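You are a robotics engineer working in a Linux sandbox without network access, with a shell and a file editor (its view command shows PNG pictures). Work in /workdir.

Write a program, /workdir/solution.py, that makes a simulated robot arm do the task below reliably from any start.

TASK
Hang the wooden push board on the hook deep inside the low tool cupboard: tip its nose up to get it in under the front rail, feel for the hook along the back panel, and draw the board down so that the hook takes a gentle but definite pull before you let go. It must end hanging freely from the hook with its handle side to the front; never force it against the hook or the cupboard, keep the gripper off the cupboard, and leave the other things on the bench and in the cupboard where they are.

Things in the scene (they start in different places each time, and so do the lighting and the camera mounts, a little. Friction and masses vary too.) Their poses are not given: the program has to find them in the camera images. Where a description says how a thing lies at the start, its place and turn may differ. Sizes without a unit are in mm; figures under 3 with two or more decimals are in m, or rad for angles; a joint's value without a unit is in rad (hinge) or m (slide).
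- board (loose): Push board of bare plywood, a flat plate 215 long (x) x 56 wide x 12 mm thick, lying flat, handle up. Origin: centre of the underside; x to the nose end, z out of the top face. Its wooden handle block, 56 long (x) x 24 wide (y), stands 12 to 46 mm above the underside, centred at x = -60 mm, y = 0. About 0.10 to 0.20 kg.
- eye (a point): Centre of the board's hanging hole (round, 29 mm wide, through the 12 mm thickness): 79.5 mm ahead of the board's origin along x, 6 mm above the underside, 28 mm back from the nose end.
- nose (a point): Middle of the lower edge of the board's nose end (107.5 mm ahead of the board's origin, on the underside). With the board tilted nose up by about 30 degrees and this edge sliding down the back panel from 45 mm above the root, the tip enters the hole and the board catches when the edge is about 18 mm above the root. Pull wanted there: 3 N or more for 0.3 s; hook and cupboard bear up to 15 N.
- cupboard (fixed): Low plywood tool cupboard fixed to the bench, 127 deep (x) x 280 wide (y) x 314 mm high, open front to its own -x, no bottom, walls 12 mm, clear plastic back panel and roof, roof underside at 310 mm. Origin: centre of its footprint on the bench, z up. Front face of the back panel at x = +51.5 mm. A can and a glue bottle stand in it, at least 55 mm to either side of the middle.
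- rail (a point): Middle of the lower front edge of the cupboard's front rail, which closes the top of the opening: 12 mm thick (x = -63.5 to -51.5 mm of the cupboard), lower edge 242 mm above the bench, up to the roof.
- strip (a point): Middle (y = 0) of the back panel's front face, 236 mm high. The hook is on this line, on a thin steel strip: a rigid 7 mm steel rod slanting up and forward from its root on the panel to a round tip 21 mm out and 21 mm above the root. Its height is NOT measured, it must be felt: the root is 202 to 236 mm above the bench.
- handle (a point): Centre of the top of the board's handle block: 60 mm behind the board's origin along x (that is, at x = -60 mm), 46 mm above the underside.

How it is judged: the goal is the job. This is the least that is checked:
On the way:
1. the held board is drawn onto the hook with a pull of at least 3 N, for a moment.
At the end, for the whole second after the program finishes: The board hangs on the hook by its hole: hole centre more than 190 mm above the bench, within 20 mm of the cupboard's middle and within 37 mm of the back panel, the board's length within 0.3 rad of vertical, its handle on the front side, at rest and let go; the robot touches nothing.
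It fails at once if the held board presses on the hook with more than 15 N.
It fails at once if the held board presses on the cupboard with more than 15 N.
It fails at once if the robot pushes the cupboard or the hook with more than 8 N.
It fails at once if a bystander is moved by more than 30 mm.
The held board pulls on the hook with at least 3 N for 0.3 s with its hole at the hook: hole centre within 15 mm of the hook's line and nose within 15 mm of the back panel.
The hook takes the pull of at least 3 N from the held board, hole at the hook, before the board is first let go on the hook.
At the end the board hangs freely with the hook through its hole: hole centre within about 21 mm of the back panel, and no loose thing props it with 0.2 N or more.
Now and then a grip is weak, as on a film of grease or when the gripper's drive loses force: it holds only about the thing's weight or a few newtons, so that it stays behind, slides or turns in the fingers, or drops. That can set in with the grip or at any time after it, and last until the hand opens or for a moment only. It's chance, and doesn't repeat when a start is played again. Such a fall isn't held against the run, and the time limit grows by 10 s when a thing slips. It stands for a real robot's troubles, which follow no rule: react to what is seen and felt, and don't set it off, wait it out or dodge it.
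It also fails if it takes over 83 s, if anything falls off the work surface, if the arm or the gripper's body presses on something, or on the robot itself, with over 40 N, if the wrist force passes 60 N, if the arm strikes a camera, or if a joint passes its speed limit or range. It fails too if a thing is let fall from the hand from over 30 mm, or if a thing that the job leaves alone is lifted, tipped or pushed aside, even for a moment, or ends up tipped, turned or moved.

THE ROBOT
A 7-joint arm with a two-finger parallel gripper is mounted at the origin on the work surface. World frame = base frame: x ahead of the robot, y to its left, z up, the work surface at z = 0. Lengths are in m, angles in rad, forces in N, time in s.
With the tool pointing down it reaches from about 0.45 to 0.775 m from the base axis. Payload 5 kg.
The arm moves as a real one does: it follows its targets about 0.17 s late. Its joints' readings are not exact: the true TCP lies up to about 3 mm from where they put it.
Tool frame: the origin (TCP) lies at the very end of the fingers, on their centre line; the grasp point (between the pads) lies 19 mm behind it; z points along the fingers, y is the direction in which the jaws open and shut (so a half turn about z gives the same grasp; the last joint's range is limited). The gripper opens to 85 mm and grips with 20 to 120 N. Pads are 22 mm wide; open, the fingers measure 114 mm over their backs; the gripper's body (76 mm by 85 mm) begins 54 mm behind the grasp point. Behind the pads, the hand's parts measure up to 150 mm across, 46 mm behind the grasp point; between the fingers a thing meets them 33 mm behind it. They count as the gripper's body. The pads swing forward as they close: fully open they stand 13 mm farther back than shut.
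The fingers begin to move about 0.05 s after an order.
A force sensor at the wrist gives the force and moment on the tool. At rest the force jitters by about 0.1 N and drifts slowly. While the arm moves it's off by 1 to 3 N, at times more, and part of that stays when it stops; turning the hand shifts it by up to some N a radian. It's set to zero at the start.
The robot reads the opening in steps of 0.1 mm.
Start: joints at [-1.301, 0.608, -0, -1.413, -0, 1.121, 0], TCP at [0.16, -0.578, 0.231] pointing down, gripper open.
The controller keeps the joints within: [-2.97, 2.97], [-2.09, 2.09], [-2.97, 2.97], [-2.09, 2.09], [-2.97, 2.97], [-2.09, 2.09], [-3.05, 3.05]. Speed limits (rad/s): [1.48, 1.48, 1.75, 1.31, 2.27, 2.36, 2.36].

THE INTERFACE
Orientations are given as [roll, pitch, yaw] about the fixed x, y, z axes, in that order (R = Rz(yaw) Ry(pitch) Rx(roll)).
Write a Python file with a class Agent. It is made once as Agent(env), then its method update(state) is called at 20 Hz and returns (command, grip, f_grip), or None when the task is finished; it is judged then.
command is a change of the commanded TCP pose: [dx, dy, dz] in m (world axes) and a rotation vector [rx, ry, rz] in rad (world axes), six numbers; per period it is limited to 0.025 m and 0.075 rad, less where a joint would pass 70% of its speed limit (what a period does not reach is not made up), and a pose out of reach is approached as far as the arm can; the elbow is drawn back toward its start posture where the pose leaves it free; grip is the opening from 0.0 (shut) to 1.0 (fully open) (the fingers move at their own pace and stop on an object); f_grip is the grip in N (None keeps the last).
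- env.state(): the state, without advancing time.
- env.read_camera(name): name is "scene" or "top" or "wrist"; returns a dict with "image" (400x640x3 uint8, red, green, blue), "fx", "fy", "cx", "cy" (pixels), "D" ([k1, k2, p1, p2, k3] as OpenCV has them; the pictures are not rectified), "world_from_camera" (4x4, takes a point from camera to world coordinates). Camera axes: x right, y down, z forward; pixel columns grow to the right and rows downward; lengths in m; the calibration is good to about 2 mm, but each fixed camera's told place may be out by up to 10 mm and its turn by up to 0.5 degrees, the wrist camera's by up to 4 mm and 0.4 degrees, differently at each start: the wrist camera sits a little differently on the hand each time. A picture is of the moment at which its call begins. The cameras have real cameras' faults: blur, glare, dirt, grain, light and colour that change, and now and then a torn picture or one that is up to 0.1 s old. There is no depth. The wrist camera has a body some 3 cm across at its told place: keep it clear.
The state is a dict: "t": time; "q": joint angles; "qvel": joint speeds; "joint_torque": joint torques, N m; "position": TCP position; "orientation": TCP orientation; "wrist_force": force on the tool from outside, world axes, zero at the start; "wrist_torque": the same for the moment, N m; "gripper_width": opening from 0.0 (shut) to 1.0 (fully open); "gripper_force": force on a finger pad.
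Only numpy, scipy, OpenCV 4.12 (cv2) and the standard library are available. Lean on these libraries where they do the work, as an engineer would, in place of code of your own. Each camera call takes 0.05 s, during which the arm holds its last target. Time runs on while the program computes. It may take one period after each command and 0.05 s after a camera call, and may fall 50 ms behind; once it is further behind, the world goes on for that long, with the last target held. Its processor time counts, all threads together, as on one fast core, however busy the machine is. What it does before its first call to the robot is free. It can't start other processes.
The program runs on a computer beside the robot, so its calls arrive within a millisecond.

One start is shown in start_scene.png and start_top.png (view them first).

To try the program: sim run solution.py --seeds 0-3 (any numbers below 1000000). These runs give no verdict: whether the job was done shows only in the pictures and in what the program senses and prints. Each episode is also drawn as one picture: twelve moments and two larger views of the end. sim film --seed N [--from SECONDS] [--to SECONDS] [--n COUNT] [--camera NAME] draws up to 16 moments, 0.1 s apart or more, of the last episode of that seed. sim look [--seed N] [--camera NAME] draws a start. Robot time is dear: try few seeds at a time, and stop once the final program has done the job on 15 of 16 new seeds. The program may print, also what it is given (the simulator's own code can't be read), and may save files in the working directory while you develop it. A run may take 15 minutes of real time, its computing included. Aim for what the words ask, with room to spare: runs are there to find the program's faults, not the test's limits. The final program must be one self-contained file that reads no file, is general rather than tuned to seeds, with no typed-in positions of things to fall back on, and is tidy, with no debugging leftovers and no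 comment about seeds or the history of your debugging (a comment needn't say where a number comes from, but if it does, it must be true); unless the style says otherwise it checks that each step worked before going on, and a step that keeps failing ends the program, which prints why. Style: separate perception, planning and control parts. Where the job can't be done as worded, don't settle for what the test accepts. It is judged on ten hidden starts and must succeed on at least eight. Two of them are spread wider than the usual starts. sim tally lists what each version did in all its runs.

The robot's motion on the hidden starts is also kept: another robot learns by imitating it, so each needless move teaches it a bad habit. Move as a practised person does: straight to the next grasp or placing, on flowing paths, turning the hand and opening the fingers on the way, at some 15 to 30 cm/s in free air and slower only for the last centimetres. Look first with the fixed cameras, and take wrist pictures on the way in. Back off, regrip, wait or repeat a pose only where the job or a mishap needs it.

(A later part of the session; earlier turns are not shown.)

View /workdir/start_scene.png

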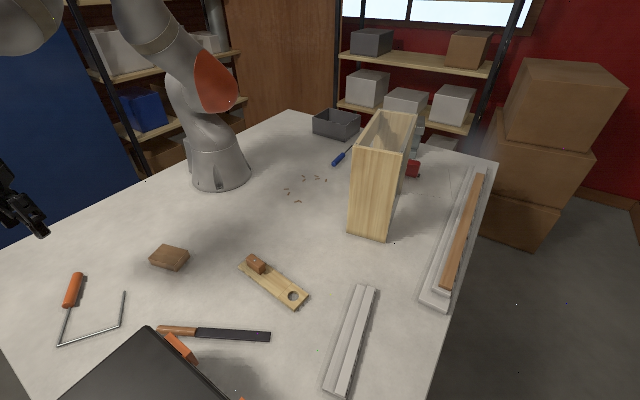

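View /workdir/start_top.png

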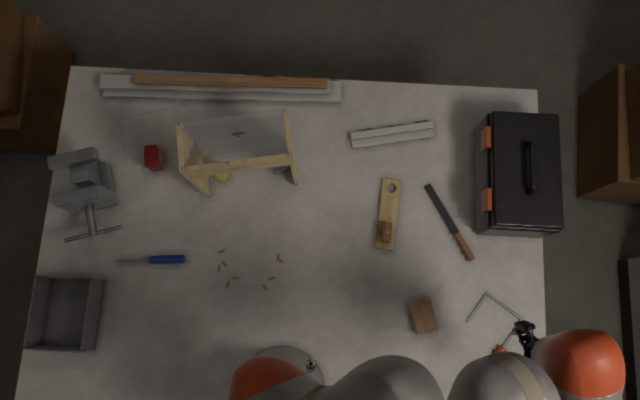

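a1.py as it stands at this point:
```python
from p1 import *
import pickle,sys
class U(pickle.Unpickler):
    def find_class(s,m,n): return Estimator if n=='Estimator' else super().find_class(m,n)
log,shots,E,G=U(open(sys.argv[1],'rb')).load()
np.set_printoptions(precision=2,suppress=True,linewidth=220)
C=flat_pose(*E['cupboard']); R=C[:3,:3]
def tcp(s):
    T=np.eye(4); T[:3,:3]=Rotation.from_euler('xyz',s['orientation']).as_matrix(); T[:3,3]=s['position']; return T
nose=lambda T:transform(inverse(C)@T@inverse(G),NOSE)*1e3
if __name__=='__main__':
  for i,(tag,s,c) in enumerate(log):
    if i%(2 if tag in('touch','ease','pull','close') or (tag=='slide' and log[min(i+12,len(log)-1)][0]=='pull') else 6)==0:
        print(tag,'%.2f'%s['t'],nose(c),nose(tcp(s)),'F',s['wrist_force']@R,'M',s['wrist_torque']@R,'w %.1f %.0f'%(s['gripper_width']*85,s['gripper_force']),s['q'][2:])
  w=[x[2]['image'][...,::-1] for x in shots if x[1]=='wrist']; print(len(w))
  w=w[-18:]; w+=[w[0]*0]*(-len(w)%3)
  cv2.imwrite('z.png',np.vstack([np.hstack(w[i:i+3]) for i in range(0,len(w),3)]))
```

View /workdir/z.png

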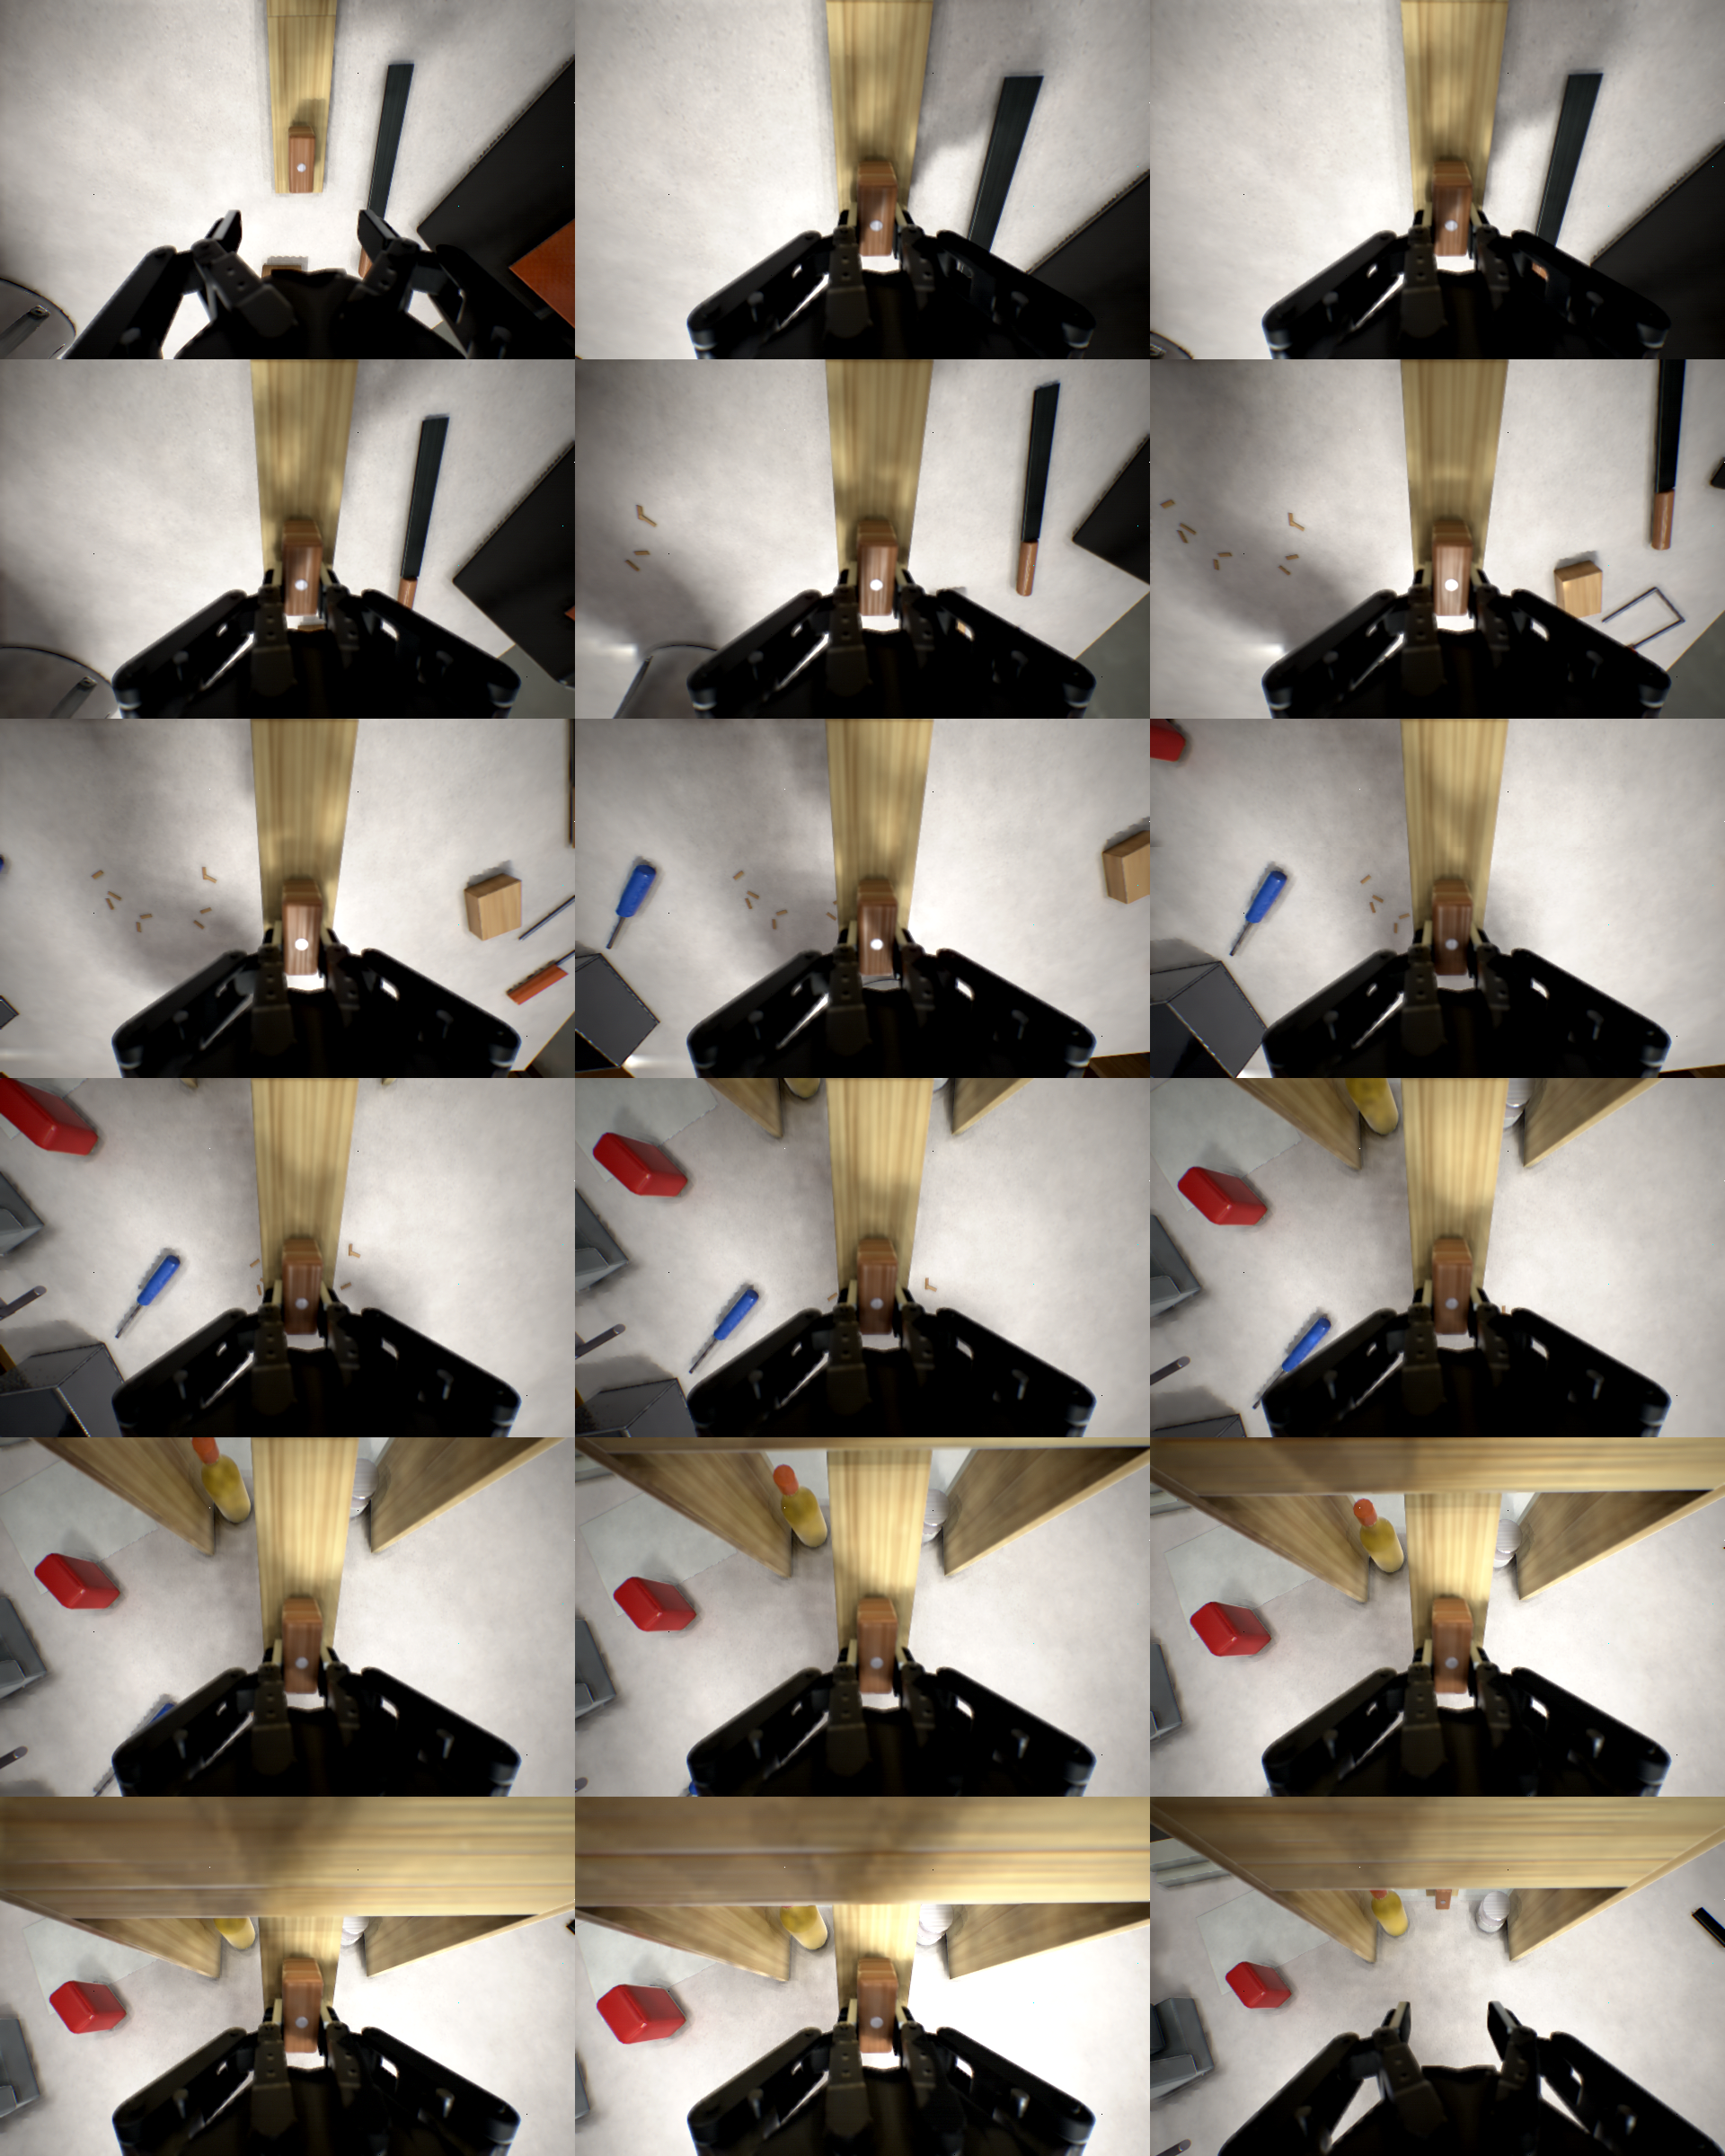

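```bash
cd /workdir; sim film --seed 4 --from 25.1 --to 26.7 --n 16 --camera wrist; cat > a2.py <<'E'
import sys; sys.argv=['',"d/e239036.pkl"]
from a1 import *
from scipy.optimize import least_squares
t=np.array([s['t'] for _,s,_ in log]); c=np.array([x[:3,3] for _,_,x in log]); m=np.array([s['position'] for _,s,_ in log])
print(np.round(np.diff(t)[:40],3))
n=np.searchsorted(t,15)
def sim(p,ramp):
    a=m[0].copy(); b=a.copy(); out=[a.copy()]; prev=c[0]
    for i in range(n-1):
        dt=t[i+1]-t[i]; k=int(round(dt/0.01))
        for j in range(k):
            u=c[i] if j>=k-5 or not ramp else prev
            a+=(u-a)*(1-np.exp(-.01/p[0])); b+=(a-b)*(1-np.exp(-.01/p[1]))
        prev=c[i]; out.append(b.copy())
    return (np.array(out)-m[:n])
for ramp in (0,1):
  r=least_squares(lambda p:sim(p,ramp).ravel()*1e3,[.08,.1]); print(r.x*1e3,np.abs(r.fun).max(),r.fun.std())
print([ (x[3]['t'],x[4]['t']) for x in shots[6:12]])
print(inverse(tcp(shots[-3][4]))@shots[-3][2]['world_from_camera']*1000)
cv2.imwrite('z.png',np.vstack([cv2.resize(x[2]['image'][60:260,160:480,::-1],None,fx=3,fy=3) for x in shots[-2:]]))
E
python3 a2.py
```

```text
picture: /workdir/pics/part_0_4.png
[0.42 0.05 0.05 0.05 0.05 0.05 0.1  0.05 0.05 0.05 0.05 0.05 0.1  0.05 0.05 0.05 0.05 0.05 0.1  0.05 0.05 0.05 0.05 0.05 0.1  0.05 0.05 0.05 0.05 0.05 0.1  0.05 0.05 0.05 0.05 0.05 0.1  0.05 0.05 0.05]
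[103.54 103.54] 3.1708872901024114 0.6580591956987342
[99.52 99.52] 2.436879061870208 0.5351756258004714
[(1.0167, 1.0667), (1.3667, 1.4167), (1.7167, 1.7667), (2.0667, 2.1167), (2.4167, 2.4667), (2.7667, 2.8167)]
[[   0.26 -960.61 -277.92   70.53]
 [1000.      0.27   -0.02   -8.56]
 [   0.09 -277.92  960.61 -142.54]
 [   0.      0.      0.   1000.  ]]
```

View /workdir/pics/part_0_4.png

View /workdir/z.png

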